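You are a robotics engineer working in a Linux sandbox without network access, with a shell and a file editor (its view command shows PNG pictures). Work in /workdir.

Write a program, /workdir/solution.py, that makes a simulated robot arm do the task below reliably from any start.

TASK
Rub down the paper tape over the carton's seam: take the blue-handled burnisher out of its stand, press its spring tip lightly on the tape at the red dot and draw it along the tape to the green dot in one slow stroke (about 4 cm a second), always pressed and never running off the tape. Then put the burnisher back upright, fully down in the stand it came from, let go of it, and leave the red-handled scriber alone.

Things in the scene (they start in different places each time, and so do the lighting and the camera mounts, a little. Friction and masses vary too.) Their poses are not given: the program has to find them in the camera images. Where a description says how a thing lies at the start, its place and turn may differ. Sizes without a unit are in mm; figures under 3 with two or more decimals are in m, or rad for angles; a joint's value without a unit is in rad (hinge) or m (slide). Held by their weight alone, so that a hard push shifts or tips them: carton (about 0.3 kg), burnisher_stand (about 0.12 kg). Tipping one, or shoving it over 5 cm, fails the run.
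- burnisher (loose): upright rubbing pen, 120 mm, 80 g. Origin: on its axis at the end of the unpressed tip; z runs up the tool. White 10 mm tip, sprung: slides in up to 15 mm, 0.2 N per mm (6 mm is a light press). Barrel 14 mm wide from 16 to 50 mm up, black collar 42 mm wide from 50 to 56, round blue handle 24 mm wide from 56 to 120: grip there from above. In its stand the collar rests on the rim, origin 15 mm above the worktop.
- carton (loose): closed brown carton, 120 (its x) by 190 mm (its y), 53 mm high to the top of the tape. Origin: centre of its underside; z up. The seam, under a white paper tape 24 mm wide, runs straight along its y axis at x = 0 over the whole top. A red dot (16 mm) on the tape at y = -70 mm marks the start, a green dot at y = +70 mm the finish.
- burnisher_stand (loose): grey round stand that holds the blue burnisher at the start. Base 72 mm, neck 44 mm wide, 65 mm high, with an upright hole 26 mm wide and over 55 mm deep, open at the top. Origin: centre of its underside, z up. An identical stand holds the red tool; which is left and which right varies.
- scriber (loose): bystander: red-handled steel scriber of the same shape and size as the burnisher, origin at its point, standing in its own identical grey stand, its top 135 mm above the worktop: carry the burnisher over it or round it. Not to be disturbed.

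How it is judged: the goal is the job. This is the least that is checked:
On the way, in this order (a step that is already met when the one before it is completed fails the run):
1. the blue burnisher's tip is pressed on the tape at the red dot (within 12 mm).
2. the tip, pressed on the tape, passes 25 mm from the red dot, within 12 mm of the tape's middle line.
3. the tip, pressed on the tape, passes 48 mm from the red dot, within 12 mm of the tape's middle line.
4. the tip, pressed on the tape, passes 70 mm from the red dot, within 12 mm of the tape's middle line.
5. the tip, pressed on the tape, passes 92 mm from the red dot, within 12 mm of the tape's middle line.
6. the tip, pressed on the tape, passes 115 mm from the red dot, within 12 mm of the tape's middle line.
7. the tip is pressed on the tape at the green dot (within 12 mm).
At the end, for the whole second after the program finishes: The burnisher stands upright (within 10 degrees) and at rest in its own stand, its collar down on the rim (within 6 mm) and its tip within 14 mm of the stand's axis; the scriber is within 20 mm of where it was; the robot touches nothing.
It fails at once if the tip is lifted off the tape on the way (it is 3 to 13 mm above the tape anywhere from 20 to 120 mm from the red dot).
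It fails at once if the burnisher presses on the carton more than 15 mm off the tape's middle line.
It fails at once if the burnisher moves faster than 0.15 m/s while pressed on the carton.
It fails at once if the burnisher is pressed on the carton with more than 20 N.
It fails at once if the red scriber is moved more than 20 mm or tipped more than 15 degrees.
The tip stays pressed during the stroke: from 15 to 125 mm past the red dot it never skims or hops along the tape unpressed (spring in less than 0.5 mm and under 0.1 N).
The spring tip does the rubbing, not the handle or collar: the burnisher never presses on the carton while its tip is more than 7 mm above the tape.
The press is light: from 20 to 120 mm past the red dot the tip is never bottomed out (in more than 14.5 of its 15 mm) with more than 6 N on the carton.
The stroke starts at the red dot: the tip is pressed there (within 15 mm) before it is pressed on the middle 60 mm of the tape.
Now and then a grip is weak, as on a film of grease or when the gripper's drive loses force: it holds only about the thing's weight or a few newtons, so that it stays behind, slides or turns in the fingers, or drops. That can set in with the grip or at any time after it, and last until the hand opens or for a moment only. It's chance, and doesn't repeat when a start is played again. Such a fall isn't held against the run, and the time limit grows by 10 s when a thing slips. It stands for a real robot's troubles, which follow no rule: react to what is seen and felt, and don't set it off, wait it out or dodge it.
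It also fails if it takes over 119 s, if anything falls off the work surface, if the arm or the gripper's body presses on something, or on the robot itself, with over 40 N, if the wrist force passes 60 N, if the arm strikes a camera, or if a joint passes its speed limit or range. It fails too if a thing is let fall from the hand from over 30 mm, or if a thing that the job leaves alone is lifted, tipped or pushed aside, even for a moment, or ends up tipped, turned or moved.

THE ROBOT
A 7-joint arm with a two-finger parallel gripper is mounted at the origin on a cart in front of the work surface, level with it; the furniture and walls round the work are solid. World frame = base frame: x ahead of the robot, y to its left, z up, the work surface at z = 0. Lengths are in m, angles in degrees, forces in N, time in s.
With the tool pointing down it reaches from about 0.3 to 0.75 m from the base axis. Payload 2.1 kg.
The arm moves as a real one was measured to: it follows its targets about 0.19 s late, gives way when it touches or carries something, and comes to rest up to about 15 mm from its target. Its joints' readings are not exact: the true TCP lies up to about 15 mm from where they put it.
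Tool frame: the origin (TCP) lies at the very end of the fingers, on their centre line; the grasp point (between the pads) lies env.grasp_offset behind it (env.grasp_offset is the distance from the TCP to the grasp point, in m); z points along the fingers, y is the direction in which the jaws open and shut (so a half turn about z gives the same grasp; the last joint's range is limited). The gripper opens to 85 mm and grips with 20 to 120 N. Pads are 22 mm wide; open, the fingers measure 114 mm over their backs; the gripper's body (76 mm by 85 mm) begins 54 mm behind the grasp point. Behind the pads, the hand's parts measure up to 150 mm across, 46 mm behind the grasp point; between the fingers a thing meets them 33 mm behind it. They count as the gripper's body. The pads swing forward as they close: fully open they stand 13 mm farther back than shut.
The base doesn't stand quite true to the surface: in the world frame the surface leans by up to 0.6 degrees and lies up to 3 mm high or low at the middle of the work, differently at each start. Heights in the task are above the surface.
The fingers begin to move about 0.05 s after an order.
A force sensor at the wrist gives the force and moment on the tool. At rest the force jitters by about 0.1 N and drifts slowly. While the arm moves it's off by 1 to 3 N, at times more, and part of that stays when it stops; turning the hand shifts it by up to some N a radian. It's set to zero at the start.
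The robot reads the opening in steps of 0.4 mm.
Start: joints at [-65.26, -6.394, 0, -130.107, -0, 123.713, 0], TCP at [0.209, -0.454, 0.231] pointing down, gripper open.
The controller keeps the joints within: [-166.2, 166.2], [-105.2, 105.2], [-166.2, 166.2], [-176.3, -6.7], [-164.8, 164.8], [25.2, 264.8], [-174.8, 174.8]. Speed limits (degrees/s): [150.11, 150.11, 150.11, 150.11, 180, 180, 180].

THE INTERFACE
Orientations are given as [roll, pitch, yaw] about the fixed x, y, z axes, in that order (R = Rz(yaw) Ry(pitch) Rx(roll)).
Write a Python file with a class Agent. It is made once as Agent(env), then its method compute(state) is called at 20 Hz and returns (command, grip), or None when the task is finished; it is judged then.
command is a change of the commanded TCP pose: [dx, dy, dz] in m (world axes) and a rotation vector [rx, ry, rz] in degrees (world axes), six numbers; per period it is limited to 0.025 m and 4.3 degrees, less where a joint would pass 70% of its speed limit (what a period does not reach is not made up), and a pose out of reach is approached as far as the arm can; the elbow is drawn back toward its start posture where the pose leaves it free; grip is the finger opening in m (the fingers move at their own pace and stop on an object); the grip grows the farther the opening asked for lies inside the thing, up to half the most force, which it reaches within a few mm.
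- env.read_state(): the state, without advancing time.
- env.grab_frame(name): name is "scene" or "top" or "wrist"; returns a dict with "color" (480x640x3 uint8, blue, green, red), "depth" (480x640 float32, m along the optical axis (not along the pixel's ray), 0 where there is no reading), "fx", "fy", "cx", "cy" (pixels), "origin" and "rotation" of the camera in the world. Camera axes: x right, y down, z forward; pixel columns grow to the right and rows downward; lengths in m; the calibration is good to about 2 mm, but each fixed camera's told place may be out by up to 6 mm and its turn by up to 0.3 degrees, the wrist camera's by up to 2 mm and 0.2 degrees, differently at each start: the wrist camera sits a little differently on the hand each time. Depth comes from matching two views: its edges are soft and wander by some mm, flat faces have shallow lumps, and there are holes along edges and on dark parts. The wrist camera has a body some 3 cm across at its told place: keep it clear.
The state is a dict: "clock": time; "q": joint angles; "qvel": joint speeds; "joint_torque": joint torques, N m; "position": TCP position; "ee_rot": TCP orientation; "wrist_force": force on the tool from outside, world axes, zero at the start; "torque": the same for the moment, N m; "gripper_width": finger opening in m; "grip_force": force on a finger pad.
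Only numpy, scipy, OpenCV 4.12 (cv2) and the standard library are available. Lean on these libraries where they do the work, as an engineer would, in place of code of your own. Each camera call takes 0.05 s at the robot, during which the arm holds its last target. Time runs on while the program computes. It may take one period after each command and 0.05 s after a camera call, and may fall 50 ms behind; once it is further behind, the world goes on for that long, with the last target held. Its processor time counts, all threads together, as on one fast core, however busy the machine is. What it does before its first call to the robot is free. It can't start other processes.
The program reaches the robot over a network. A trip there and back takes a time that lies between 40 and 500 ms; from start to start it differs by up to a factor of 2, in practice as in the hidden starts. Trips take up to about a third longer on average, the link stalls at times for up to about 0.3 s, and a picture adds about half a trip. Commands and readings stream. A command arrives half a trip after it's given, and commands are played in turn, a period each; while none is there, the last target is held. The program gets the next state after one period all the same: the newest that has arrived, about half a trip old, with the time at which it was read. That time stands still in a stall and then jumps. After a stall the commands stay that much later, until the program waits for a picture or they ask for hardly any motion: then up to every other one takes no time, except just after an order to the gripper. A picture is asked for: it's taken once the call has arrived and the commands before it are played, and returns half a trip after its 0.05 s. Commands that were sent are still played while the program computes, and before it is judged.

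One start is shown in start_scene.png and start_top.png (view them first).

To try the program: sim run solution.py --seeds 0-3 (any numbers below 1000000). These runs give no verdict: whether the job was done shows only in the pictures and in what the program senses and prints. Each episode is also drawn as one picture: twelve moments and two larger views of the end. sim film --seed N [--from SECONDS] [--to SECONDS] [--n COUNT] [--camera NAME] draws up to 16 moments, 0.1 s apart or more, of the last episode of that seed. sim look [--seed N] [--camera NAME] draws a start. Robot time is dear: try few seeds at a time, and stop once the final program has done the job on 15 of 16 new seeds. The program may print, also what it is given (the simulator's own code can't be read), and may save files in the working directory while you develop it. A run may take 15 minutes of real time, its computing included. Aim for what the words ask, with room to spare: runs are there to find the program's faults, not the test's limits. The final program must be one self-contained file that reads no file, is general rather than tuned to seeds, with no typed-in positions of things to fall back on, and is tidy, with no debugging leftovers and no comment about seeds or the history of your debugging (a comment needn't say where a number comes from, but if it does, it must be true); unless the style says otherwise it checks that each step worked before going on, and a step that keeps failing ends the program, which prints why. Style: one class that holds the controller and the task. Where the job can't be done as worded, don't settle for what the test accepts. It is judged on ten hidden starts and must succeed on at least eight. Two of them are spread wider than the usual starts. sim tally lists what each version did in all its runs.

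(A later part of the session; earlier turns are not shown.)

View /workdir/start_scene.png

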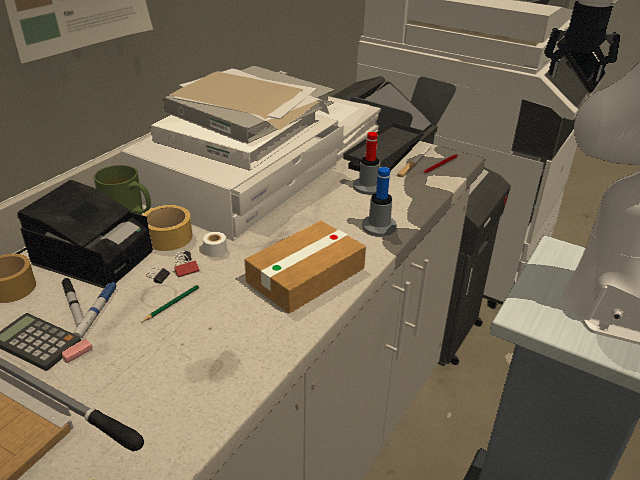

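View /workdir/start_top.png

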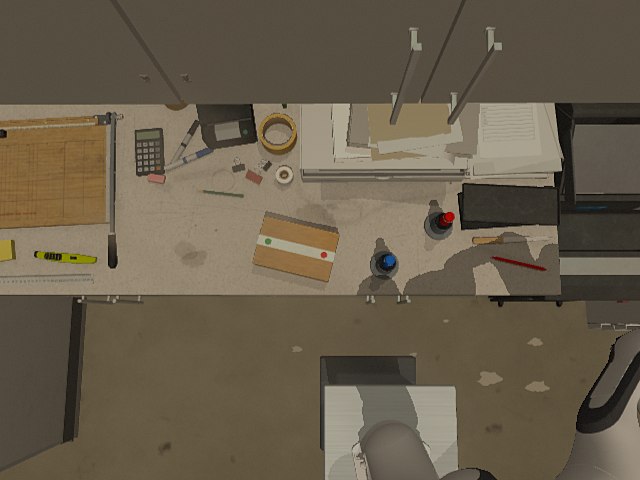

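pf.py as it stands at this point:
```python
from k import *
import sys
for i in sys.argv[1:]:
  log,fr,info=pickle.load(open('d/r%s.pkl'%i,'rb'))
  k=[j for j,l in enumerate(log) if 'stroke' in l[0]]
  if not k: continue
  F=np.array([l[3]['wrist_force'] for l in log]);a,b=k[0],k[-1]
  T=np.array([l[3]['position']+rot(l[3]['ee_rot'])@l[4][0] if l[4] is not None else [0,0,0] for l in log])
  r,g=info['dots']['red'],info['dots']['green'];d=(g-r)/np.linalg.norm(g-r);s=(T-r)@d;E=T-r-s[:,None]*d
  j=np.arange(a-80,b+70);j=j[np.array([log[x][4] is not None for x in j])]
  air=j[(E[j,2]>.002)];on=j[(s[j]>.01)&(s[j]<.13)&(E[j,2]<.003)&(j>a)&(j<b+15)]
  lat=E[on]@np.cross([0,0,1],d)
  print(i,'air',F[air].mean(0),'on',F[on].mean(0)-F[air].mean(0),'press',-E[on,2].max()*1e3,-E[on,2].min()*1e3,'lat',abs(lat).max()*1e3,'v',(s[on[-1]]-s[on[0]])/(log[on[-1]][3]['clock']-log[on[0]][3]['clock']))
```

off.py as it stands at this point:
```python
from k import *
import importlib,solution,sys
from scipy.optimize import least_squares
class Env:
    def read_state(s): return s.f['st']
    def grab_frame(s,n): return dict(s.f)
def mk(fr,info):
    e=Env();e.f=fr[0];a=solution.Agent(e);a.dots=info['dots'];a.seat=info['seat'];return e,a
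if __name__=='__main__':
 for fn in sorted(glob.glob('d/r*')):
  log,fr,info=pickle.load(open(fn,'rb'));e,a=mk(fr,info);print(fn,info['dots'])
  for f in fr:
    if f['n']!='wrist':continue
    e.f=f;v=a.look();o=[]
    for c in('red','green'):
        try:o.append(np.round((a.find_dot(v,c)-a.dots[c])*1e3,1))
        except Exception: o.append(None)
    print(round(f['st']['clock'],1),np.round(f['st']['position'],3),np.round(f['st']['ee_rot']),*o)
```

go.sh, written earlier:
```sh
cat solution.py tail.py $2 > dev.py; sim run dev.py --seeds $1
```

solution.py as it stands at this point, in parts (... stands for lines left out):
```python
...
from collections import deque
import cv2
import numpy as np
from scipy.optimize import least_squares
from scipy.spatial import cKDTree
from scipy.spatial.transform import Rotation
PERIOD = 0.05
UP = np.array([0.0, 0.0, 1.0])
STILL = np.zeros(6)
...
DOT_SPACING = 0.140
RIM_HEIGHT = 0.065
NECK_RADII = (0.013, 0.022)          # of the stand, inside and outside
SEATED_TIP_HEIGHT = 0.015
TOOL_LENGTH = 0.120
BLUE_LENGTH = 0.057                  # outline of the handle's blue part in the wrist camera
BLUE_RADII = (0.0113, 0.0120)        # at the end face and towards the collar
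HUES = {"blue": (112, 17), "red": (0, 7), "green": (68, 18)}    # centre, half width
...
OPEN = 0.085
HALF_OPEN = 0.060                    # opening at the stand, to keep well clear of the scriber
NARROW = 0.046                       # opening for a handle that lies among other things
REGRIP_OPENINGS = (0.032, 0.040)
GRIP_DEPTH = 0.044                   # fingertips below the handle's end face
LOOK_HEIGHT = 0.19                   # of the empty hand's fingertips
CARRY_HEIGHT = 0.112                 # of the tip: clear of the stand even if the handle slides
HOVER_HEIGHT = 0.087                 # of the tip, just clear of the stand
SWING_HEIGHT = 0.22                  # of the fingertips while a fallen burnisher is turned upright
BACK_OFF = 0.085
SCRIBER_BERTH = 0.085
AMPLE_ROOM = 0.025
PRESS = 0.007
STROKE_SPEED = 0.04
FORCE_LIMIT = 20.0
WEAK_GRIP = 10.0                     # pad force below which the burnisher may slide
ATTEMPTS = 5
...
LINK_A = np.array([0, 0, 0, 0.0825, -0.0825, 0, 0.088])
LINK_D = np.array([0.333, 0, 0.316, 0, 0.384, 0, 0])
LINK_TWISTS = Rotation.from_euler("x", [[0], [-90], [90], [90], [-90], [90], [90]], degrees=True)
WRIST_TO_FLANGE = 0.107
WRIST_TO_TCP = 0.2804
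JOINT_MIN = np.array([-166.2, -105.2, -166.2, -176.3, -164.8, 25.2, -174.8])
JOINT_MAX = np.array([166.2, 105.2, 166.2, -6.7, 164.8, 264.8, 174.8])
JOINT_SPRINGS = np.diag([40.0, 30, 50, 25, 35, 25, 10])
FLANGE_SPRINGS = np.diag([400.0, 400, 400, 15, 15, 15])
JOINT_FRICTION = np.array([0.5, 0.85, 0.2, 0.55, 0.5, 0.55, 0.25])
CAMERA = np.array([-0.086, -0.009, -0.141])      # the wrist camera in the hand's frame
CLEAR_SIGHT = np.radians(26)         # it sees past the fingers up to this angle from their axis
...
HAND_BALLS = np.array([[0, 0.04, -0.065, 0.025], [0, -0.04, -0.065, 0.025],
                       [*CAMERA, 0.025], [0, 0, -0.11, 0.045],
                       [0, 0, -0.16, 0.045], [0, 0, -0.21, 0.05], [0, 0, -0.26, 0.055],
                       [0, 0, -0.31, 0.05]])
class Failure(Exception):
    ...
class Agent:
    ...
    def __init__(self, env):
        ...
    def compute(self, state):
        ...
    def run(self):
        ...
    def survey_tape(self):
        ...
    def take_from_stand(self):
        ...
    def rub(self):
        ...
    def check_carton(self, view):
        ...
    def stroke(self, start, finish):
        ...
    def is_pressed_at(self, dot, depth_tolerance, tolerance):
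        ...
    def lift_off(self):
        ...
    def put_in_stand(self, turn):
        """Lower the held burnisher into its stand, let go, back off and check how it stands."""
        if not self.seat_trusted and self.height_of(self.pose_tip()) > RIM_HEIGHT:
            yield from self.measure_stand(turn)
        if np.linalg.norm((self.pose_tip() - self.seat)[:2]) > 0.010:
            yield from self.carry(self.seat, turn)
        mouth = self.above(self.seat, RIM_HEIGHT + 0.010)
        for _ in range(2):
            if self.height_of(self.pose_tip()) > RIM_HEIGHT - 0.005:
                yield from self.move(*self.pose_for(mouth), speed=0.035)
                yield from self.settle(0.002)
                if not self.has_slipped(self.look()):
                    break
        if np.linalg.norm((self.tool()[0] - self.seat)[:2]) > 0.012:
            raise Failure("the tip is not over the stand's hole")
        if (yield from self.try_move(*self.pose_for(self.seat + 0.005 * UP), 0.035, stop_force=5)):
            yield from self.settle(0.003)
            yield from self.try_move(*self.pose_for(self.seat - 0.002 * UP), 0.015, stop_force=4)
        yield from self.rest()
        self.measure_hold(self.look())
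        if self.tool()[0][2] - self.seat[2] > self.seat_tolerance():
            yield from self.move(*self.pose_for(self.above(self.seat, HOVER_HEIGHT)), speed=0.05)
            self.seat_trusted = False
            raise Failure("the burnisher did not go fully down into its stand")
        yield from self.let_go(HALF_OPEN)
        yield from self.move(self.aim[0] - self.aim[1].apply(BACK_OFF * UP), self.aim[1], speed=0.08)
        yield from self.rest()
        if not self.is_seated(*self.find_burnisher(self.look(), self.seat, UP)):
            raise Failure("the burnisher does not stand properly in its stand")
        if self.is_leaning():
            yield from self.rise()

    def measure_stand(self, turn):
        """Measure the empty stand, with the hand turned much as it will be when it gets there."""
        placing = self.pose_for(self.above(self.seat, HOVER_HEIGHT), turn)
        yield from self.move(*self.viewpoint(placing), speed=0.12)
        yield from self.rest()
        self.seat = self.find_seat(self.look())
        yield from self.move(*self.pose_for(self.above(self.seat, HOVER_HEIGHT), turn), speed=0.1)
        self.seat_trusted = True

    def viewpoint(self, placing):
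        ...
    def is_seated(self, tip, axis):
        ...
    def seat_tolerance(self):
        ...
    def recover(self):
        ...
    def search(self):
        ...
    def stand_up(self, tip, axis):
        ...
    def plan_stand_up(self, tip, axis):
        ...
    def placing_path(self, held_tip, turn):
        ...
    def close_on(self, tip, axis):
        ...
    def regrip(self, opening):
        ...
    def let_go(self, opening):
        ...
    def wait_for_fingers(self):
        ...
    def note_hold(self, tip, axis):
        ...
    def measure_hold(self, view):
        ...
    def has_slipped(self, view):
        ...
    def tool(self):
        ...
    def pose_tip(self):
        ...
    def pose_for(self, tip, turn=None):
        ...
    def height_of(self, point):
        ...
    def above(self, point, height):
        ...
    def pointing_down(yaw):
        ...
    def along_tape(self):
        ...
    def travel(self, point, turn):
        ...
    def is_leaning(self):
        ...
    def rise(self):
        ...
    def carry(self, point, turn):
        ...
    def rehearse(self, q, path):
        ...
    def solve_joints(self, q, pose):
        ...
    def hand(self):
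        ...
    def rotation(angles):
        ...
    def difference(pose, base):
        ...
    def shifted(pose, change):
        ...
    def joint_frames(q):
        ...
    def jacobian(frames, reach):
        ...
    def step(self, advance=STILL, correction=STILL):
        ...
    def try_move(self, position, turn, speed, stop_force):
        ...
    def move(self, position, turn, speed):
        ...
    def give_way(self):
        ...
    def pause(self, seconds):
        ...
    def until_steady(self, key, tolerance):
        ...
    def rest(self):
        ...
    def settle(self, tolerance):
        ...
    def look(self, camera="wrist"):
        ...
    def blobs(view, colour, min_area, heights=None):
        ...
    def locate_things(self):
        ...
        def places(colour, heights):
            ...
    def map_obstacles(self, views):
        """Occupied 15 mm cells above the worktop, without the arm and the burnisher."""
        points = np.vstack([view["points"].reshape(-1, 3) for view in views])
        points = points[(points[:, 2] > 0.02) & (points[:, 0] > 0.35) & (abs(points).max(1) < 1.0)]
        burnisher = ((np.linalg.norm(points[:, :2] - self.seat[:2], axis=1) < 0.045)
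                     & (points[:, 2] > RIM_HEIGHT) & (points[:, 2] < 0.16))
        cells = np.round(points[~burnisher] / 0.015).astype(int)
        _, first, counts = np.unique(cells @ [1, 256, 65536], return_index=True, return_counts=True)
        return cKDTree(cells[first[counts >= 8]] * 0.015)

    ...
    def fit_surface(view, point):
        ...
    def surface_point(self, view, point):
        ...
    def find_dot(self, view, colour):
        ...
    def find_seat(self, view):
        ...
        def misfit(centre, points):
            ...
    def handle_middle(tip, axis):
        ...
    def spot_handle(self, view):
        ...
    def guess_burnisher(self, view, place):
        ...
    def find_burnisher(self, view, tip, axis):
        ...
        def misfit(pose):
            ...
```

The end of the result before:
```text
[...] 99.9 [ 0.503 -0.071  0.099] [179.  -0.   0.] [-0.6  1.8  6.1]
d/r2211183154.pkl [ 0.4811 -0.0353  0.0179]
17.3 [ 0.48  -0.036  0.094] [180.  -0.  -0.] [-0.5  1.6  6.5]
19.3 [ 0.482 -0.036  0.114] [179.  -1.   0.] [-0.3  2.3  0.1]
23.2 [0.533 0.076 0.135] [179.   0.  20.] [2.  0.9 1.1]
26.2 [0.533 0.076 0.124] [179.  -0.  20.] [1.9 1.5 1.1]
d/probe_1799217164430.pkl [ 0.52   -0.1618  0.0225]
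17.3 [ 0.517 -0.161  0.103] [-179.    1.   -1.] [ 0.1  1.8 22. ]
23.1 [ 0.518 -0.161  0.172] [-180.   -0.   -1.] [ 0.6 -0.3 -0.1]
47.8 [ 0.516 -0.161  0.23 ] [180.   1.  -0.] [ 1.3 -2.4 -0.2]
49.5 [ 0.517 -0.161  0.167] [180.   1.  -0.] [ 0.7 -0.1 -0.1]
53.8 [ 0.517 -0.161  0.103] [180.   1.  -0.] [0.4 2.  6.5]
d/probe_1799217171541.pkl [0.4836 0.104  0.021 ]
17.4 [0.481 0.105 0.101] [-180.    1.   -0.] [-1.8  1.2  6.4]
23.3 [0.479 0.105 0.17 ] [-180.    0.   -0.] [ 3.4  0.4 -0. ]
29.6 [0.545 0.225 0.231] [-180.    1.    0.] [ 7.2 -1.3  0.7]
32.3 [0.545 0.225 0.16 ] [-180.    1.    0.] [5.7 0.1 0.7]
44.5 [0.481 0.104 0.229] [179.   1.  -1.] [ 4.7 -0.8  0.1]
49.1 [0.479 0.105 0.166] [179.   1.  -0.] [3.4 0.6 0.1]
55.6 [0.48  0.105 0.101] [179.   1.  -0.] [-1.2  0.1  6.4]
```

```bash
cd /workdir; python3 - <<'E'
s=open('/workdir/solution.py').read()
a=s.index("        mouth = self.above(self.seat, RIM_HEIGHT + 0.010)"); b=s.index("        if (yield from self.try_move(*self.pose_for(self.seat + 0.005")
s=s[:a]+"        yield from self.line_up()\n"+s[b:]
s=s.replace('''    def measure_stand(self''','''    def line_up(self):
        """Bring the tip just over the hole, unless it is in there already."""
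        for _ in range(3):
            if self.height_of(self.pose_tip()) < RIM_HEIGHT - 0.005:
                break
            mouth = self.above(self.seat, RIM_HEIGHT + 0.010)
            yield from self.move(*self.pose_for(mouth), speed=0.035)
            yield from self.settle(0.002)
            view = self.look()
            self.measure_hold(view)
            if not self.is_leaning() and self.height_of(self.tool()[0]) > RIM_HEIGHT:
                self.seat = self.find_seat(view)
            if np.linalg.norm((self.tool()[0] - self.seat)[:2]) < 0.004:
                break
        if np.linalg.norm((self.tool()[0] - self.seat)[:2]) > 0.012:
            raise Failure("the tip is not over the stand's hole")

    def measure_stand(self''',1)
open('/workdir/solution.py','w').write(s)
E
rm d/r*; sh go.sh 40-43 > o.txt; grep -v "drawn\|printed" o.txt; python3 pf.py $(grep ID o.txt | awk '{print $2}');  sh go.sh 36-37 i3.py | grep -v printed
```

```text
seed 40: ran (50.14 s, 0.12 s of it while the program computed)
  peaks (forces smoothed over 0.04 s; joint_speed as a share of its limit): {'wrist_N': 2.77, 'joint_speed': 0.48}
    ID 2278703738
    Tip pressed in 6.1 mm, 0.7 mm from the dot.
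    Tip pressed in 7.8 mm, 1.2 mm from the dot.
      seat [529.4 -11.4  21.5] was [528.4 -12.5  21.3]
    Done: the tape is rubbed down and the burnisher is back in its stand.
seed 41: ran (50.2 s, 0.12 s of it while the program computed)
  peaks (forces smoothed over 0.04 s; joint_speed as a share of its limit): {'wrist_N': 2.68, 'joint_speed': 0.27}
    ID 2278706018
    Tip pressed in 6.2 mm, 0.7 mm from the dot.
    Tip pressed in 7.5 mm, 3.2 mm from the dot.
      seat [495.8  67.4  23.9] was [496.   66.1  24.1]
    Done: the tape is rubbed down and the burnisher is back in its stand.
seed 42: ran (45.02 s, 0.05 s of it while the program computed)
  peaks (forces smoothed over 0.04 s; joint_speed as a share of its limit): {'wrist_N': 4.27, 'joint_speed': 0.35}
    ID 2278701036
    Tip pressed in 6.5 mm, 1.4 mm from the dot.
    Tip pressed in 7.3 mm, 0.8 mm from the dot.
      seat [430.8 137.   21.6] was [431.5 136.4  21.8]
    Done: the tape is rubbed down and the burnisher is back in its stand.
seed 43: ran (48.47 s, 0.12 s of it while the program computed)
  peaks (forces smoothed over 0.04 s; joint_speed as a share of its limit): {'wrist_N': 2.5, 'joint_speed': 0.26}
    ID 2278706169
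    Tip pressed in 6.9 mm, 1.5 mm from the dot.
    Tip pressed in 7.1 mm, 1.9 mm from the dot.
      seat [583.5 -47.4  25.3] was [583.8 -48.5  25.1]
    Done: the tape is rubbed down and the burnisher is back in its stand.
4 run
2278703738 air [-0.1131 -0.1518 -0.9638] on [-0.2338 -0.548   1.145 ] press 4.9420803107982545 7.326805802545143 lat 1.0305207492817519 v 0.03721749299631799
2278706018 air [-0.0323 -0.3755 -0.7418] on [ 0.1567 -0.7068  1.223 ] press 6.232442591409778 7.07967948197445 lat 1.8287761259571484 v 0.03729806890183383
2278701036 air [-0.0461  0.1123 -0.7098] on [ 0.1587 -0.8037  1.0582] press 5.262278010181507 6.556080226153515 lat 1.504944886291607 v 0.03985812465856332
2278706169 air [-0.4458  0.0024 -1.0775] on [ 0.2691 -0.7272  1.1471] press 6.391205633728314 6.938432462306469 lat 1.7345888837673538 v 0.0392929893482001
seed 36: ran (85.29 s, 0.13 s of it while the program computed)
  peaks (forces smoothed over 0.04 s; joint_speed as a share of its limit): {'wrist_N': 3.47, 'joint_speed': 0.41}
    ID 2302709005
      tool 11.8 [455.1 -95.8  21.4] [-0.01   0.021  1.   ] gf 0
      tool 18.3 [454.  -93.   21.2] [-0.005  0.007  1.   ] gf 59
      tool 20.2 [457.3 -92.5  41.6] [-0.018  0.013  1.   ] gf 59
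      tool 26.1 [493.5 193.   63.7] [-0.007  0.02   1.   ] gf 59
      tool 28.1 [493.2 192.6  50.8] [-0.009  0.021  1.   ] gf 59
    Tip pressed in 7.0 mm, 1.3 mm from the dot.
      tool 33.5 [453.2 327.4  50.7] [-0.016  0.016  1.   ] gf 59
    Tip pressed in 7.5 mm, 0.5 mm from the dot.
      tool 35.3 [454.1 327.2  60. ] [-0.018  0.021  1.   ] gf 59
    At 37.5 s: the burnisher fell from the fingers.
      tool 47.3 [450.2 362.7  34.4] [-0.233  0.964 -0.126] gf 0
      tool 47.8 [450.3 362.3  34.6] [-0.231  0.965 -0.127] gf 0
      plan 0.21 [ 0.15 -0.63 -0.77] [-0.2   0.81 -0.56] [ 0.14 -0.54 -0.83]
      tool 60.2 [450.9 370.  238.7] [-0.229  0.966 -0.117] gf 60
      seat [451.5 -97.9  18.3] was [455.1 -95.8  21.4]
      tool 72.8 [450.9 -97.8  78.7] [-0.01   0.023  1.   ] gf 60
      tool 76.9 [450.5 -97.6  17.8] [-0.005  0.027  1.   ] gf 60
      tool 80.5 [ 449.6 -101.9   15.9] [0.003 0.05  0.999] gf 0
    Done: the tape is rubbed down and the burnisher is back in its stand.
seed 37: ran (61.08 s, 0.07 s of it while the program computed)
  peaks (forces smoothed over 0.04 s; joint_speed as a share of its limit): {'wrist_N': 2.62, 'joint_speed': 0.42}
    ID 2302796469
      tool 12.7 [462.7 110.3  17.8] [-0.022  0.016  1.   ] gf 0
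      tool 18.7 [460.  110.8  17.7] [-0.012  0.005  1.   ] gf 59
      tool 20.7 [462.9 113.   37.3] [-0.025  0.009  1.   ] gf 59
      tool 26.1 [477.2 221.9  59. ] [-0.02   0.016  1.   ] gf 59
      tool 28.3 [477.9 221.9  47.7] [-0.022  0.015  1.   ] gf 59
    Tip pressed in 5.7 mm, 0.6 mm from the dot.
      tool 33.5 [457.2 360.6  45.4] [-0.031  0.012  0.999] gf 59
    Tip pressed in 7.3 mm, 1.7 mm from the dot.
      tool 35.4 [458.1 360.   54.1] [-0.029  0.016  0.999] gf 59
    At 37.6 s: the burnisher fell from the fingers.
    At 44.8 s: the burnisher is not to be found lying still.
    At 49.7 s: the burnisher is not to be found lying still.
    At 54.6 s: the burnisher is not to be found lying still.
    At 59.6 s: the burnisher is not to be found lying still.
    Giving up after 5 attempts, for the reasons above.
seed 36 drawn, picture: /workdir/pics/film_51_36.png
seed 37 drawn, picture: /workdir/pics/film_51_37.png
2 run
```

View /workdir/pics/film_51_37.png

```bash
cd /workdir; sed -n 1,420p solution.py; awk 'length>100' solution.py; wc -l solution.py; python3 - <<'E'
from off import *
for fn in sorted(glob.glob('d/r2278*')):
  log,fr,info=pickle.load(open(fn,'rb'));e,a=mk(fr,info);vs=[]
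  for f in fr[:2]: e.f=f;vs.append(a.look())
  a.obstacles=a.map_obstacles(vs);r=[]
  for l in log[60::8]:
    p=(l[3]['position'],a.rotation(l[3]['ee_rot']));r.append((round(a.rehearse(l[3]['q'],[p,p])[0],3),l[3]['clock']))
  print(fn,min(r))
E
```

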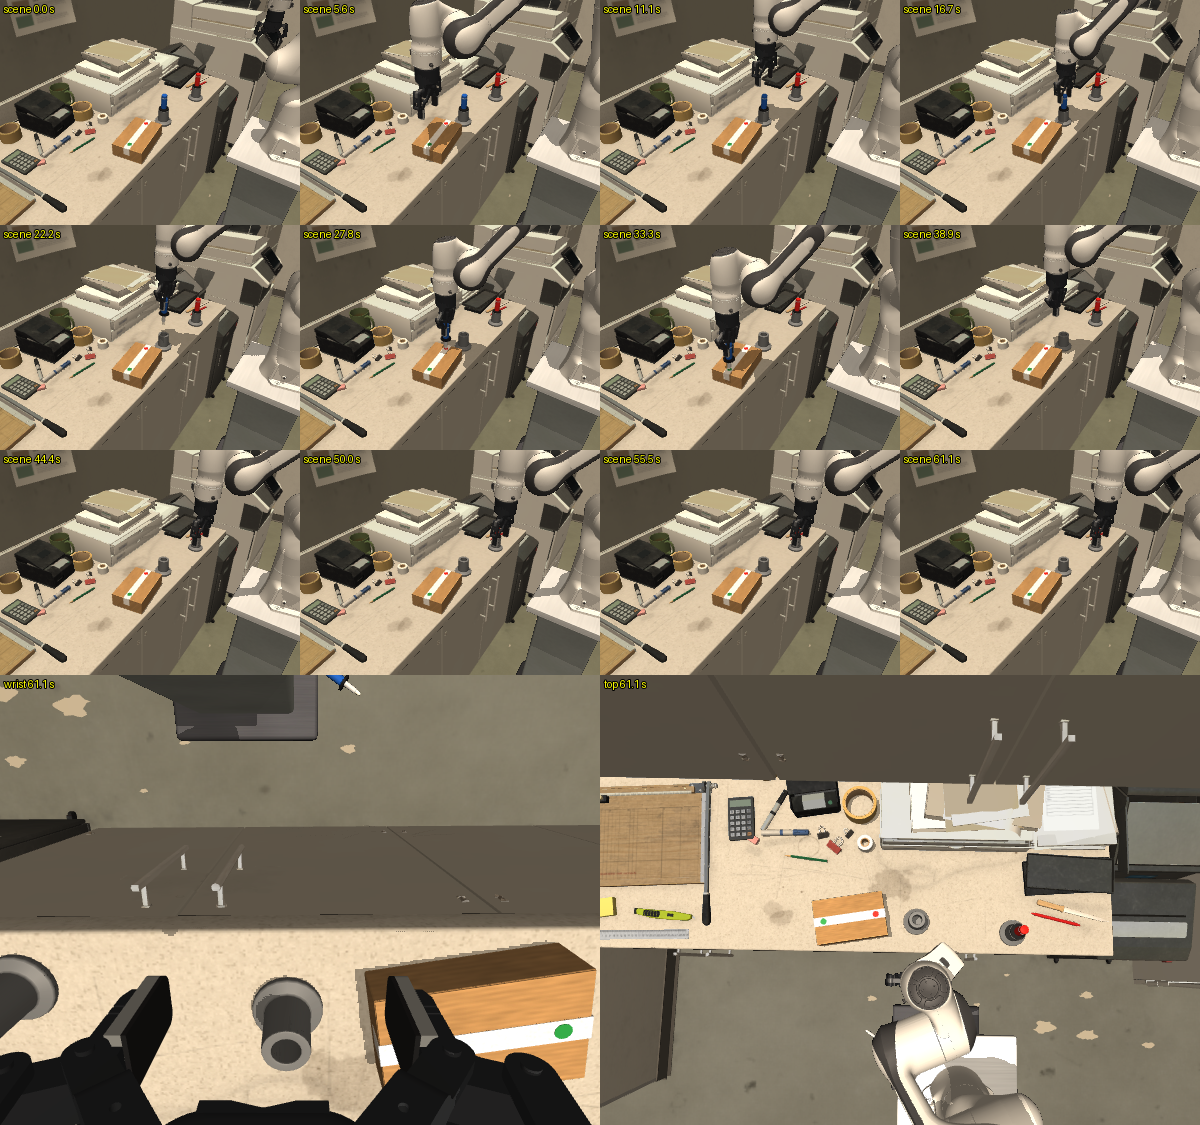

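```text
"""Rub down the tape on a carton with the blue burnisher, then put the burnisher back.

The fixed cameras find things roughly. Everything that needs millimetres is measured with the
wrist camera from close by, so that the errors of the joint readings cancel. The press is set by
the tip's measured depth below the tape: it is too light for the force sensor to steer by.
"""
from collections import deque

import cv2
import numpy as np
from scipy.optimize import least_squares
from scipy.spatial import cKDTree
from scipy.spatial.transform import Rotation

PERIOD = 0.05
UP = np.array([0.0, 0.0, 1.0])
STILL = np.zeros(6)

# Things (m). Heights are above the worktop.
DOT_SPACING = 0.140
RIM_HEIGHT = 0.065
NECK_RADII = (0.013, 0.022)          # of the stand, inside and outside
SEATED_TIP_HEIGHT = 0.015
TOOL_LENGTH = 0.120
BLUE_LENGTH = 0.057                  # outline of the handle's blue part in the wrist camera
BLUE_RADII = (0.0113, 0.0120)        # at the end face and towards the collar
HUES = {"blue": (112, 17), "red": (0, 7), "green": (68, 18)}    # centre, half width

# How the job is done (m, m/s, N).
OPEN = 0.085
HALF_OPEN = 0.060                    # opening at the stand, to keep well clear of the scriber
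NARROW = 0.046                       # opening for a handle that lies among other things
REGRIP_OPENINGS = (0.032, 0.040)
GRIP_DEPTH = 0.044                   # fingertips below the handle's end face
LOOK_HEIGHT = 0.19                   # of the empty hand's fingertips
CARRY_HEIGHT = 0.112                 # of the tip: clear of the stand even if the handle slides
HOVER_HEIGHT = 0.087                 # of the tip, just clear of the stand
SWING_HEIGHT = 0.22                  # of the fingertips while a fallen burnisher is turned upright
BACK_OFF = 0.085
SCRIBER_BERTH = 0.085
AMPLE_ROOM = 0.025
PRESS = 0.007
STROKE_SPEED = 0.04
FORCE_LIMIT = 20.0
WEAK_GRIP = 10.0                     # pad force below which the burnisher may slide
ATTEMPTS = 5

# Arm model: modified Denavit-Hartenberg table, joint ranges, springs and joint friction.
LINK_A = np.array([0, 0, 0, 0.0825, -0.0825, 0, 0.088])
LINK_D = np.array([0.333, 0, 0.316, 0, 0.384, 0, 0])
LINK_TWISTS = Rotation.from_euler("x", [[0], [-90], [90], [90], [-90], [90], [90]], degrees=True)
WRIST_TO_FLANGE = 0.107
WRIST_TO_TCP = 0.2804
JOINT_MIN = np.array([-166.2, -105.2, -166.2, -176.3, -164.8, 25.2, -174.8])
JOINT_MAX = np.array([166.2, 105.2, 166.2, -6.7, 164.8, 264.8, 174.8])
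JOINT_SPRINGS = np.diag([40.0, 30, 50, 25, 35, 25, 10])
FLANGE_SPRINGS = np.diag([400.0, 400, 400, 15, 15, 15])
JOINT_FRICTION = np.array([0.5, 0.85, 0.2, 0.55, 0.5, 0.55, 0.25])
CAMERA = np.array([-0.086, -0.009, -0.141])      # the wrist camera in the hand's frame
CLEAR_SIGHT = np.radians(26)         # it sees past the fingers up to this angle from their axis
# Balls (x, y, z, radius in the hand's frame) round the knuckles, camera, gripper and wrist.
HAND_BALLS = np.array([[0, 0.04, -0.065, 0.025], [0, -0.04, -0.065, 0.025],
                       [*CAMERA, 0.025], [0, 0, -0.11, 0.045],
                       [0, 0, -0.16, 0.045], [0, 0, -0.21, 0.05], [0, 0, -0.26, 0.055],
                       [0, 0, -0.31, 0.05]])


class Failure(Exception):
    """A step did not work."""


class Agent:
    """Controller and task. Steps that move are generators yielding one command a period.

    A pose is (position, Rotation). The burnisher is (tip, axis), the axis running up the tool.
    """

    def __init__(self, env):
        self.env = env
        self.state = env.read_state()
        self.recent = deque(maxlen=12)
        self.aim = self.hand()           # where the hand is meant to be
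        self.sent = self.hand()          # sum of the commands given
        self.bias = np.zeros(6)          # makes up for the arm's standing error
        self.slack = np.zeros(7)         # side of its friction band each joint is on, -1..1
        self.grip = OPEN
        self.trip = 0.5                  # network round trip, s
        self.held = None                 # the burnisher in the hand's frame
        self.grip_faltered = False       # since that was last measured
        self.dots = None                 # centres of the two dots
        self.scriber = None
        self.seat = None                 # place of the burnisher's tip when it is in its stand
        self.home = None                 # the same place, as measured with the hand pointing down
        self.upright = UP                # and its axis there
        self.overview = None             # first picture from the top camera
        self.obstacles = None
        self.seat_trusted = False        # whether it was measured with the hand turned as it is
        self.tape_view = None            # wrist picture from above the red dot
        self.has_fallen = False
        self.rubbed = False
        self.steps = self.run()

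    def compute(self, state):
        self.state = state
        self.recent.append(state)
        command = next(self.steps, None)
        return None if command is None else (command, self.grip)

    # ------------------------------------------------------------------ task

    def run(self):
        for attempt in range(ATTEMPTS):
            try:
                if self.seat is None:
                    self.locate_things()
                elif attempt:
                    yield from self.recover()
                if not self.rubbed:
                    if self.tape_view is None:
                        yield from self.survey_tape()
                    yield from self.take_from_stand()
                    yield from self.rub()
                    yield from self.lift_off()
                    yield from self.put_in_stand(self.pointing_down(0.0))
                print("Done: the tape is rubbed down and the burnisher is back in its stand.")
                return
            except Failure as reason:
                print(f"At {self.state['clock']:.1f} s: {reason}.")
        print(f"Giving up after {ATTEMPTS} attempts, for the reasons above.")

    def survey_tape(self):
        """Measure each dot with the hand above it, where the arm's errors are the stroke's."""
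        for colour in ("green", "red"):
            yield from self.travel(self.dots[colour], self.along_tape())
            view = self.look()
            self.dots[colour] = self.find_dot(view, colour)
        spacing = np.linalg.norm(self.dots["green"] - self.dots["red"])
        if abs(spacing - DOT_SPACING) > 0.012:
            raise Failure(f"the dots seem {spacing * 1000:.0f} mm apart")
        self.tape_view = view

    def take_from_stand(self):
        turn = self.pointing_down(0.0)
        yield from self.travel(self.seat, turn)
        tip, axis = self.find_burnisher(self.look(), self.seat, UP)
        if self.home is None or np.linalg.norm(tip - self.home) > 0.012:
            self.home, self.upright = tip, axis
        self.seat, self.seat_trusted = self.home, True
        self.grip = HALF_OPEN
        end = tip + TOOL_LENGTH * axis
        yield from self.move(end + 0.010 * UP, turn, speed=0.05)
        yield from self.settle(0.004)
        if not (yield from self.try_move(end - GRIP_DEPTH * axis, turn, 0.05, stop_force=8)):
            raise Failure("the fingers met something on the way to the handle")
        yield from self.settle(0.002)
        yield from self.close_on(tip, axis)
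        self.measure_hold(self.look())
        yield from self.move(*self.pose_for(self.seat + 0.020 * UP), speed=0.04)
        yield from self.rest()
        if self.has_slipped(self.look()):
            raise Failure("the burnisher slips in the fingers")
        yield from self.move(*self.pose_for(self.above(self.seat, CARRY_HEIGHT)), speed=0.08)
        if self.state["grip_force"] < WEAK_GRIP:
            raise Failure("the grip is weak")

    def rub(self):
        start, finish = self.dots["red"], self.dots["green"]
        yield from self.carry(start, self.along_tape())
        yield from self.move(*self.pose_for(start + 0.008 * UP), speed=0.045)
        yield from self.settle(0.003)
        view = self.look()
        self.measure_hold(view)
        if self.has_fallen:
            self.check_carton(view)
        shift = self.surface_point(view, start) - start
        start, finish = start + shift, finish + shift
        for opening in REGRIP_OPENINGS + (None, None):
            if not (yield from self.try_move(*self.pose_for(start - PRESS * UP), 0.02, 6)):
                raise Failure("the press at the red dot is too hard")
            yield from self.settle(0.0015)
            if opening and self.state["grip_force"] < WEAK_GRIP:
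                yield from self.regrip(opening)
            elif self.is_pressed_at(start, 0.0025, 0.005):
                break
        else:
            raise Failure("the tip does not stay pressed on the red dot")
        yield from self.stroke(start - PRESS * UP, finish - PRESS * UP)
        yield from self.settle(0.004)
        if not self.is_pressed_at(finish, 0.0055, 0.010):
            raise Failure("the stroke did not end pressed on the green dot")
        self.rubbed = True

    def check_carton(self, view):
        """A falling burnisher may have pushed the carton."""
        moved = self.find_dot(view, "green") - self.find_dot(self.tape_view, "green")
        if np.hypot(*moved[:2]) > 0.006:
            self.tape_view = None
            raise Failure("the carton has moved")

    def stroke(self, start, finish):
        """Draw the tip along the line, steering out its errors in height and to the side."""
        length = np.linalg.norm(finish - start)
        along = (finish - start) / length
        strides = np.convolve(np.ones(round(length / STROKE_SPEED / PERIOD)), np.ones(6))
        for stride in strides * length / strides.sum():
            error = start - self.tool()[0]
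            error -= (error @ along) * along
            yield from self.step(np.r_[stride * along, 0, 0, 0], np.r_[0.04 * error, 0, 0, 0])

    def is_pressed_at(self, dot, depth_tolerance, tolerance):
        view = self.look()
        self.measure_hold(view)
        offset = self.surface_point(view, dot) - self.tool()[0]
        press, miss = offset[2], np.linalg.norm(offset[:2])
        print(f"Tip pressed in {press * 1000:.1f} mm, {miss * 1000:.1f} mm from the dot.")
        return abs(press - PRESS) < depth_tolerance and miss < tolerance

    def lift_off(self):
        """Lift the tip off the tape; if the grip is weak, renew it while the tape bears the tip."""
        spot = np.r_[self.tool()[0][:2], self.dots["green"][2]]
        low = self.aim
        for opening in REGRIP_OPENINGS + (None,):
            if self.state["grip_force"] >= WEAK_GRIP:
                yield from self.move(*self.pose_for(spot + 0.005 * UP), speed=0.03)
                yield from self.rest()
                if not self.has_slipped(self.look()):
                    break
                yield from self.try_move(*low, 0.03, stop_force=4)
            if opening:
                yield from self.regrip(opening)
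        yield from self.move(*self.pose_for(self.above(spot, CARRY_HEIGHT)), speed=0.06)

    def put_in_stand(self, turn):
        """Lower the held burnisher into its stand, let go, back off and check how it stands."""
        if not self.seat_trusted and self.height_of(self.pose_tip()) > RIM_HEIGHT:
            yield from self.measure_stand(turn)
        if np.linalg.norm((self.pose_tip() - self.seat)[:2]) > 0.010:
            yield from self.carry(self.seat, turn)
        yield from self.line_up()
        if (yield from self.try_move(*self.pose_for(self.seat + 0.005 * UP), 0.035, stop_force=5)):
            yield from self.settle(0.003)
            yield from self.try_move(*self.pose_for(self.seat - 0.002 * UP), 0.015, stop_force=4)
        yield from self.rest()
        self.measure_hold(self.look())
        if self.tool()[0][2] - self.seat[2] > self.seat_tolerance():
            yield from self.move(*self.pose_for(self.above(self.seat, HOVER_HEIGHT)), speed=0.05)
            self.seat_trusted = False
            raise Failure("the burnisher did not go fully down into its stand")
        yield from self.let_go(HALF_OPEN)
        yield from self.move(self.aim[0] - self.aim[1].apply(BACK_OFF * UP), self.aim[1], speed=0.08)
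        yield from self.rest()
        if not self.is_seated(*self.find_burnisher(self.look(), self.seat, UP)):
            raise Failure("the burnisher does not stand properly in its stand")
        if self.is_leaning():
            yield from self.rise()

    def line_up(self):
        """Bring the tip just over the hole, unless it is in there already."""
        for _ in range(3):
            if self.height_of(self.pose_tip()) < RIM_HEIGHT - 0.005:
                break
            mouth = self.above(self.seat, RIM_HEIGHT + 0.010)
            yield from self.move(*self.pose_for(mouth), speed=0.035)
            yield from self.settle(0.002)
            view = self.look()
            self.measure_hold(view)
            if not self.is_leaning() and self.height_of(self.tool()[0]) > RIM_HEIGHT:
                self.seat = self.find_seat(view)
            if np.linalg.norm((self.tool()[0] - self.seat)[:2]) < 0.004:
                break
        if np.linalg.norm((self.tool()[0] - self.seat)[:2]) > 0.012:
            raise Failure("the tip is not over the stand's hole")

    def measure_stand(self, turn):
        """Measure the empty stand, with the hand turned much as it will be when it gets there."""
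        placing = self.pose_for(self.above(self.seat, HOVER_HEIGHT), turn)
        yield from self.move(*self.viewpoint(placing), speed=0.12)
        yield from self.rest()
        self.seat = self.find_seat(self.look())
        yield from self.move(*self.pose_for(self.above(self.seat, HOVER_HEIGHT), turn), speed=0.1)
        self.seat_trusted = True

    def viewpoint(self, placing):
        """A pose near one above the stand, from which neither tool nor fingers hide the rim."""
        position, turn = placing
        position = position + turn.apply([0, -0.06, -BACK_OFF]) * [1, 1, 0]
        for _ in range(9):
            sight = turn.inv().apply(self.above(self.seat, RIM_HEIGHT) - position) - CAMERA
            if np.arctan2(sight[0], sight[2]) < CLEAR_SIGHT:
                break
            turn = turn * Rotation.from_euler("y", 5, degrees=True)
        return position, turn

    def is_seated(self, tip, axis):
        offset = tip - self.seat
        return (abs(offset[2]) < self.seat_tolerance() and np.hypot(*offset[:2]) < 0.025
                and axis[2] > np.cos(np.radians(8)))

    def seat_tolerance(self):
        """In height: a leaning hand measures the stand less well."""
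        return 0.012 if self.is_leaning() else 0.005

    # ------------------------------------------------------------------ recovery

    def recover(self):
        """Get the burnisher back into its stand, wherever it is, and the hand empty above it."""
        yield from self.rest()
        if self.grip == 0.0 and self.held is not None and self.state["gripper_width"] > 0.018:
            self.measure_hold(self.look())
            if np.linalg.norm((self.tool()[0] - self.seat)[:2]) > 0.010:
                lifted = self.above(self.tool()[0], CARRY_HEIGHT)
                yield from self.move(*self.pose_for(lifted), speed=0.05)
            yield from self.put_in_stand(self.aim[1])
            return
        yield from self.let_go(NARROW)
        yield from self.rise()
        if self.home is None:
            return
        self.seat = self.home
        yield from self.rest()
        tip, axis = yield from self.search()
        if not self.is_seated(tip, axis):
            yield from self.stand_up(tip, axis)

    def search(self):
        """Find the loose burnisher and measure it from above, once it lies still."""
        turn = self.pointing_down(0.0)
        place = self.spot_handle(self.look())
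        if place is None:
            yield from self.travel(self.aim[0] * 0.33 / np.hypot(*self.aim[0][:2]), turn)
            place = self.spot_handle(self.look("top"))
        if place is None:
            place = self.spot_handle(self.look("scene"))
        last = None
        for _ in range(6):
            if place is None:
                break
            if np.linalg.norm((place - self.aim[0])[:2]) > 0.05:
                yield from self.travel(place * min(1, 0.55 / place[0]), turn)
            view = self.look()
            tip, axis = self.find_burnisher(view, *self.guess_burnisher(view, place))
            if self.is_seated(tip, axis) or last is not None and np.linalg.norm(tip - last) < 0.003:
                return tip, axis
            last, place = tip, self.handle_middle(tip, axis)
        raise Failure("the burnisher is not to be found lying still")

    def stand_up(self, tip, axis):
        """Pick up the fallen burnisher with a leaning hand and put it in its stand."""
        if axis[2] > 0.8:
            raise Failure("the burnisher neither lies nor stands in its stand")
        (position, turn), placing = self.plan_stand_up(tip, axis)
        self.has_fallen, self.seat_trusted = True, False
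        self.grip = NARROW
        yield from self.move(self.above(position, SWING_HEIGHT), turn, speed=0.15)
        yield from self.move(position + 0.045 * UP, turn, speed=0.09)
        yield from self.settle(0.003)
        if not (yield from self.try_move(position, turn, 0.04, stop_force=8)):
            raise Failure("the fingers met something beside the fallen burnisher")
        yield from self.settle(0.002)
        yield from self.close_on(tip, axis)
        yield from self.move(self.above(position, SWING_HEIGHT), turn, speed=0.11)
        yield from self.rest()
        self.measure_hold(self.look())
        position, turn = self.viewpoint(self.pose_for(self.above(self.seat, HOVER_HEIGHT), placing))
        yield from self.move(self.above(position, SWING_HEIGHT), turn, speed=0.15)
        yield from self.put_in_stand(placing)

    def plan_stand_up(self, tip, axis):
        """Choose the grasp, and the hand's turn at the stand, that leave the arm most room."""
        level = axis * [1, 1, 0] / max(np.hypot(*axis[:2]), 1e-6)
        best = (0.0, None, None)
        for lean in np.radians([40, 25, 10, -5]):
            approach = -np.cos(lean) * UP - np.sin(lean) * level
            position = tip + (TOOL_LENGTH - 0.026) * axis
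            position = position + approach * (0.012 - 0.011 * abs(np.sin(lean))) / np.cos(lean)
            over = self.above(position, SWING_HEIGHT)
            for jaws in (np.cross(UP, level), np.cross(level, UP)):
                turn = Rotation.from_matrix(np.c_[np.cross(jaws, approach), jaws, approach])
                room, _ = self.rehearse(self.state["q"], [self.aim, (over, turn), (position, turn)])
                if room <= best[0]:
                    continue
                _, q = self.rehearse(self.state["q"], [self.aim, (over, turn)])
                held = turn.inv().apply(tip - position)
                erect = Rotation.align_vectors([self.upright], [axis])[0] * turn
                for swing in np.radians(sorted(range(-150, 181, 30), key=abs)):
                    placing = Rotation.from_rotvec(swing * self.upright) * erect
                    path = self.placing_path(held, placing)
                    both = min(room, self.rehearse(q, [(over, turn)] + path)[0])
                    if both > best[0]:
                        best = (both, (position, turn), placing)
                    if both >= room:
                        break
            if best[0] > 0.6 * AMPLE_ROOM:
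                break
        if best[1] is None:
            raise Failure("there is no room to pick up the fallen burnisher")
        return best[1:]

    def placing_path(self, held_tip, turn):
        """The poses a leaning hand passes to put the burnisher in its stand and withdraw."""
        seated = self.seat - turn.apply(held_tip)
        hovering = (seated + (HOVER_HEIGHT - SEATED_TIP_HEIGHT) * UP, turn)
        view = self.viewpoint(hovering)
        backed_off = seated - turn.apply(BACK_OFF * UP)
        risen = self.above(backed_off, LOOK_HEIGHT)
        return [(self.above(view[0], SWING_HEIGHT), view[1]), view, hovering, (seated, turn),
                (backed_off, turn), (risen, turn), (risen, self.pointing_down(0.0))]

    # ------------------------------------------------------------------ holding

    def close_on(self, tip, axis):
        self.grip = 0.0
        yield from self.wait_for_fingers()
        if not 0.018 < self.state["gripper_width"] < 0.030:
            raise Failure("the fingers did not close on the handle")
        self.note_hold(tip, axis)

    def regrip(self, opening):
        """Open and close again before the burnisher, standing on its tip, can topple."""
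        print("The grip is weak: renewing it.")
        yield from self.move(self.aim[0] - self.aim[1].apply(BACK_OFF * UP), self.aim[1], speed=0.08)
            detours = [[self.pose_for(corner)] + path for corner in (scriber - berth, scriber + berth)]
            count = int(max(np.linalg.norm(change[:3]) / 0.04, np.linalg.norm(change[3:]) / 0.2)) + 1
835 solution.py
d/r2278701036.pkl (0.025, 3.7917)
d/r2278703738.pkl (0.025, 3.75)
d/r2278706018.pkl (0.025, 3.8167)
d/r2278706169.pkl (0.025, 3.8417)
```

```bash
cd /workdir; rm d/r*; python3 - <<'E'
s=open('/workdir/solution.py').read()
def rep(a,b,n=1):
    global s
    assert s.count(a)==n,(a,s.count(a))
    s=s.replace(a,b)
rep("""BACK_OFF = 0.085
SCRIBER_BERTH = 0.085
AMPLE_ROOM = 0.025
PRESS = 0.007
""","""BACK_OFF = 0.085                     # of the hand along its fingers, to let go or to look
SCRIBER_BERTH = 0.085
AMPLE_ROOM = 0.025                   # between the arm and obstacles
SEARCH_REACH = (0.33, 0.55)          # of the hand: drawn back out of the cameras' way, and at most
ARM_ZONE = 0.35                      # at the start, what is less far ahead may be the arm itself
PRESS = 0.007
""")
rep("""            yield from self.travel(self.aim[0] * 0.33 / np.hypot(*self.aim[0][:2]), turn)
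""","""            drawn_back = self.aim[0] * SEARCH_REACH[0] / np.hypot(*self.aim[0][:2])
            yield from self.travel(drawn_back, turn)
""")
rep("place * min(1, 0.55 / place[0])","place * SEARCH_REACH[1] / max(place[0], SEARCH_REACH[1])")
rep("""                yield from self.travel(place * SEARCH_REACH[1] / max(place[0], SEARCH_REACH[1]), turn)
""","""                yield from self.travel(np.r_[min(place[0], SEARCH_REACH[1]), place[1:]], turn)
""")
rep("""        points = points[(points[:, 2] > 0.02) & (points[:, 0] > 0.35) & (abs(points).max(1) < 1.0)]
""","""        points = points[(points[:, 2] > 0.02) & (points[:, 0] > ARM_ZONE)
                        & (abs(points).max(axis=1) < 1.0)]
""")
rep("""        yield from self.move(self.aim[0] - self.aim[1].apply(BACK_OFF * UP), self.aim[1], speed=0.08)
""","""        position, turn = self.aim
        yield from self.move(position - turn.apply(BACK_OFF * UP), turn, speed=0.08)
""")
rep("""            detours = [[self.pose_for(corner)] + path for corner in (scriber - berth, scriber + berth)]
""","""            detours = [[self.pose_for(scriber + aside)] + path for aside in (-berth, berth)]
""")
rep("""            count = int(max(np.linalg.norm(change[:3]) / 0.04, np.linalg.norm(change[3:]) / 0.2)) + 1
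""","""            distance, angle = np.linalg.norm(change.reshape(2, 3), axis=1)
            count = int(max(distance / 0.04, angle / 0.2)) + 1
""")
rep("""        self.seat_trusted = False        # whether it was measured with the hand turned as it is
""","")
rep("""        self.home = None                 # the same place, as measured with the hand pointing down
        self.upright = UP                # and its axis there
""","""        self.seat_trusted = False        # whether that was measured with the hand turned as it is
        self.home = None                 # the same place, as measured with the hand pointing down
        self.upright = UP                # the burnisher's axis in its stand
""")
rep("pose_tip","aimed_tip",s.count("pose_tip"))
rep("""            if self.is_seated(tip, axis) or last is not None and np.linalg.norm(tip - last) < 0.003:
""","""            is_still = last is not None and np.linalg.norm(tip - last) < 0.003
            if is_still or self.is_seated(tip, axis):
""")
rep("""            position = position + approach * (0.012""","""            # The pads reach past the handle's axis as far as their lower corner stays off the ground.
            position = position + approach * (0.012""")
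rep("# The pads reach past the handle's axis as far as their lower corner stays off the ground.","# Reach past the handle's axis as far as keeps the pads' lower corner off the ground.")
open('/workdir/solution.py','w').write(s)
E
awk 'length>100' solution.py
cat > i4.py <<'E'
VERB=1
_c=Agent.compute
def compute(s,st):
    o=_c(s,st)
    if o is None: return o
    n=s._log[-1][0]
    if not hasattr(s,'_k'): s._k=0; s._n=0
    if 'rub' in n and WHERE in n and s._k==0:
        s._n+=1
        if s._n>=12: s._k=1
    if s._k==1:
        if o[1]>0: s._k=2
        else: return o[0],W
    return o
Agent.compute=compute
E
(cat i4.py; echo "WHERE='settle';W=.0238") > i5.py; (cat i4.py; echo "WHERE='stroke';W=.0238") > i6.py; sh go.sh 50-51 i5.py | grep -v "printed\|drawn"; sh go.sh 52-53 i6.py | grep -v "printed\|drawn"
```

```text
seed 50: ran (49.48 s, 0.05 s of it while the program computed)
  peaks (forces smoothed over 0.04 s; joint_speed as a share of its limit): {'wrist_N': 2.3, 'joint_speed': 0.32}
    ID 2341708760
      tool 10.8 [456.8  43.1  18. ] [-0.006  0.01   1.   ] gf 0
      tool 17.6 [455.2  45.   17.7] [-0.007  0.001  1.   ] gf 59
      tool 19.3 [458.5  44.7  38. ] [-0.013  0.002  1.   ] gf 59
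      tool 23.5 [562.8 121.2  61.2] [-0.001  0.003  1.   ] gf 5
    The grip is weak: renewing it.
      tool 26.8 [563.2 120.1  48.5] [0.003 0.007 1.   ] gf 59
      tool 28.1 [564.  120.2  47.8] [-0.004  0.006  1.   ] gf 59
    Tip pressed in 7.2 mm, 1.0 mm from the dot.
      tool 33.1 [512.8 248.7  49.1] [-0.011  0.01   1.   ] gf 59
    Tip pressed in 6.8 mm, 2.8 mm from the dot.
      tool 34.6 [513.8 247.3  59. ] [-0.011  0.011  1.   ] gf 59
      tool 41.3 [457.6  42.5  78. ] [-0.009  0.011  1.   ] gf 59
      seat [457.5  44.   18. ] was [456.8  43.1  18. ]
      tool 45.0 [457.7  44.1  17.8] [-0.008  0.01   1.   ] gf 59
      tool 48.1 [460.1  42.1  17.8] [-0.015  0.007  1.   ] gf 0
    Done: the tape is rubbed down and the burnisher is back in its stand.
seed 51: ran (60.05 s, 0.11 s of it while the program computed)
  peaks (forces smoothed over 0.04 s; joint_speed as a share of its limit): {'wrist_N': 2.7, 'joint_speed': 0.38}
    ID 2341692727
      tool 13.8 [521.5 -60.4  18.7] [-0.016  0.022  1.   ] gf 0
      tool 20.4 [520.2 -59.2  18.8] [-0.014  0.003  1.   ] gf 59
      tool 22.4 [525.4 -59.6  39. ] [-0.024  0.016  1.   ] gf 59
      tool 28.2 [492.7 164.8  60.1] [-0.01   0.021  1.   ] gf 5
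    The grip is weak: renewing it.
      tool 31.2 [491.9 164.9  47.4] [0.011 0.015 1.   ] gf 11
      tool 35.2 [491.9 165.2  46.8] [-0.013  0.019  1.   ] gf 11
    Tip pressed in 6.6 mm, 1.2 mm from the dot.
      tool 41.0 [524.4 298.7  46.3] [-0.027  0.026  0.999] gf 11
    Tip pressed in 7.5 mm, 3.0 mm from the dot.
      tool 42.8 [524.3 297.5  54.6] [-0.007  0.022  1.   ] gf 11
      tool 50.7 [522.2 -60.1  77.8] [-0.016  0.02   1.   ] gf 11
      seat [522.3 -58.9  18.7] was [521.5 -60.4  18.7]
      tool 54.9 [521.3 -57.6  18.6] [-0.008  0.02   1.   ] gf 11
      tool 58.4 [523.4 -60.3  18.8] [-0.02   0.024  1.   ] gf 0
    Done: the tape is rubbed down and the burnisher is back in its stand.
2 run
seed 52: ran (52.47 s, 0.05 s of it while the program computed)
  peaks (forces smoothed over 0.04 s; joint_speed as a share of its limit): {'wrist_N': 3.42, 'joint_speed': 0.42}
    ID 2368630181
      tool 11.5 [ 435.6 -108.9   17.2] [-0.01   0.011  1.   ] gf 0
      tool 17.1 [ 434.8 -106.4   17. ] [-0.011  0.006  1.   ] gf 59
      tool 18.8 [ 437.8 -105.5   37.2] [-0.018  0.006  1.   ] gf 59
      tool 24.0 [458.1 137.4  60. ] [-0.004  0.009  1.   ] gf 59
      tool 26.5 [458.5 137.4  47.2] [-0.007  0.012  1.   ] gf 59
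    Tip pressed in 7.0 mm, 1.2 mm from the dot.
      tool 31.8 [515.5 267.5  47.7] [-0.011  0.009  1.   ] gf 6
    Tip pressed in 7.8 mm, 0.5 mm from the dot.
    The grip is weak: renewing it.
      tool 32.9 [515.4 267.8  49. ] [0.005 0.002 1.   ] gf 59
      tool 34.7 [518.5 268.   56.8] [-0.014  0.011  1.   ] gf 59
      tool 44.5 [ 436.2 -110.    77.3] [-0.013  0.011  1.   ] gf 59
      seat [ 436.5 -108.6   17.3] was [ 435.6 -108.9   17.2]
      tool 48.1 [ 434.7 -108.3   16.8] [-0.006  0.011  1.   ] gf 59
      tool 51.0 [ 436.3 -111.1   17.4] [-0.012  0.015  1.   ] gf 0
    Done: the tape is rubbed down and the burnisher is back in its stand.
seed 53: ran (53.12 s, 0.1 s of it while the program computed)
  peaks (forces smoothed over 0.04 s; joint_speed as a share of its limit): {'wrist_N': 3.11, 'joint_speed': 0.28}
    ID 2368536852
      tool 13.0 [538.5   2.7  22. ] [-0.021  0.02   1.   ] gf 0
      tool 19.1 [536.3   4.   21.8] [-0.008  0.005  1.   ] gf 59
      tool 21.0 [540.6   3.9  42.1] [-0.03   0.013  0.999] gf 59
      tool 26.3 [553.2 192.1  64.2] [-0.018  0.017  1.   ] gf 59
      tool 28.4 [552.9 191.3  51.4] [-0.019  0.02   1.   ] gf 59
    Tip pressed in 6.7 mm, 0.5 mm from the dot.
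      tool 33.7 [507.7 324.1  51.3] [-0.026  0.017  1.   ] gf 5
    Tip pressed in 7.1 mm, 1.1 mm from the dot.
    The grip is weak: renewing it.
      tool 35.1 [507.9 325.1  51.3] [-0.05   0.011  0.999] gf 59
      tool 36.9 [507.7 323.8  61.6] [-0.028  0.018  0.999] gf 59
      tool 44.1 [538.1   3.6  80.8] [-0.019  0.015  1.   ] gf 59
      seat [537.7   3.4  22.1] was [538.5   2.7  22. ]
      tool 48.1 [536.6   4.7  21.7] [-0.017  0.015  1.   ] gf 59
      tool 51.5 [538.9   1.9  22. ] [-0.022  0.023  0.999] gf 0
    Done: the tape is rubbed down and the burnisher is back in its stand.
2 run
```

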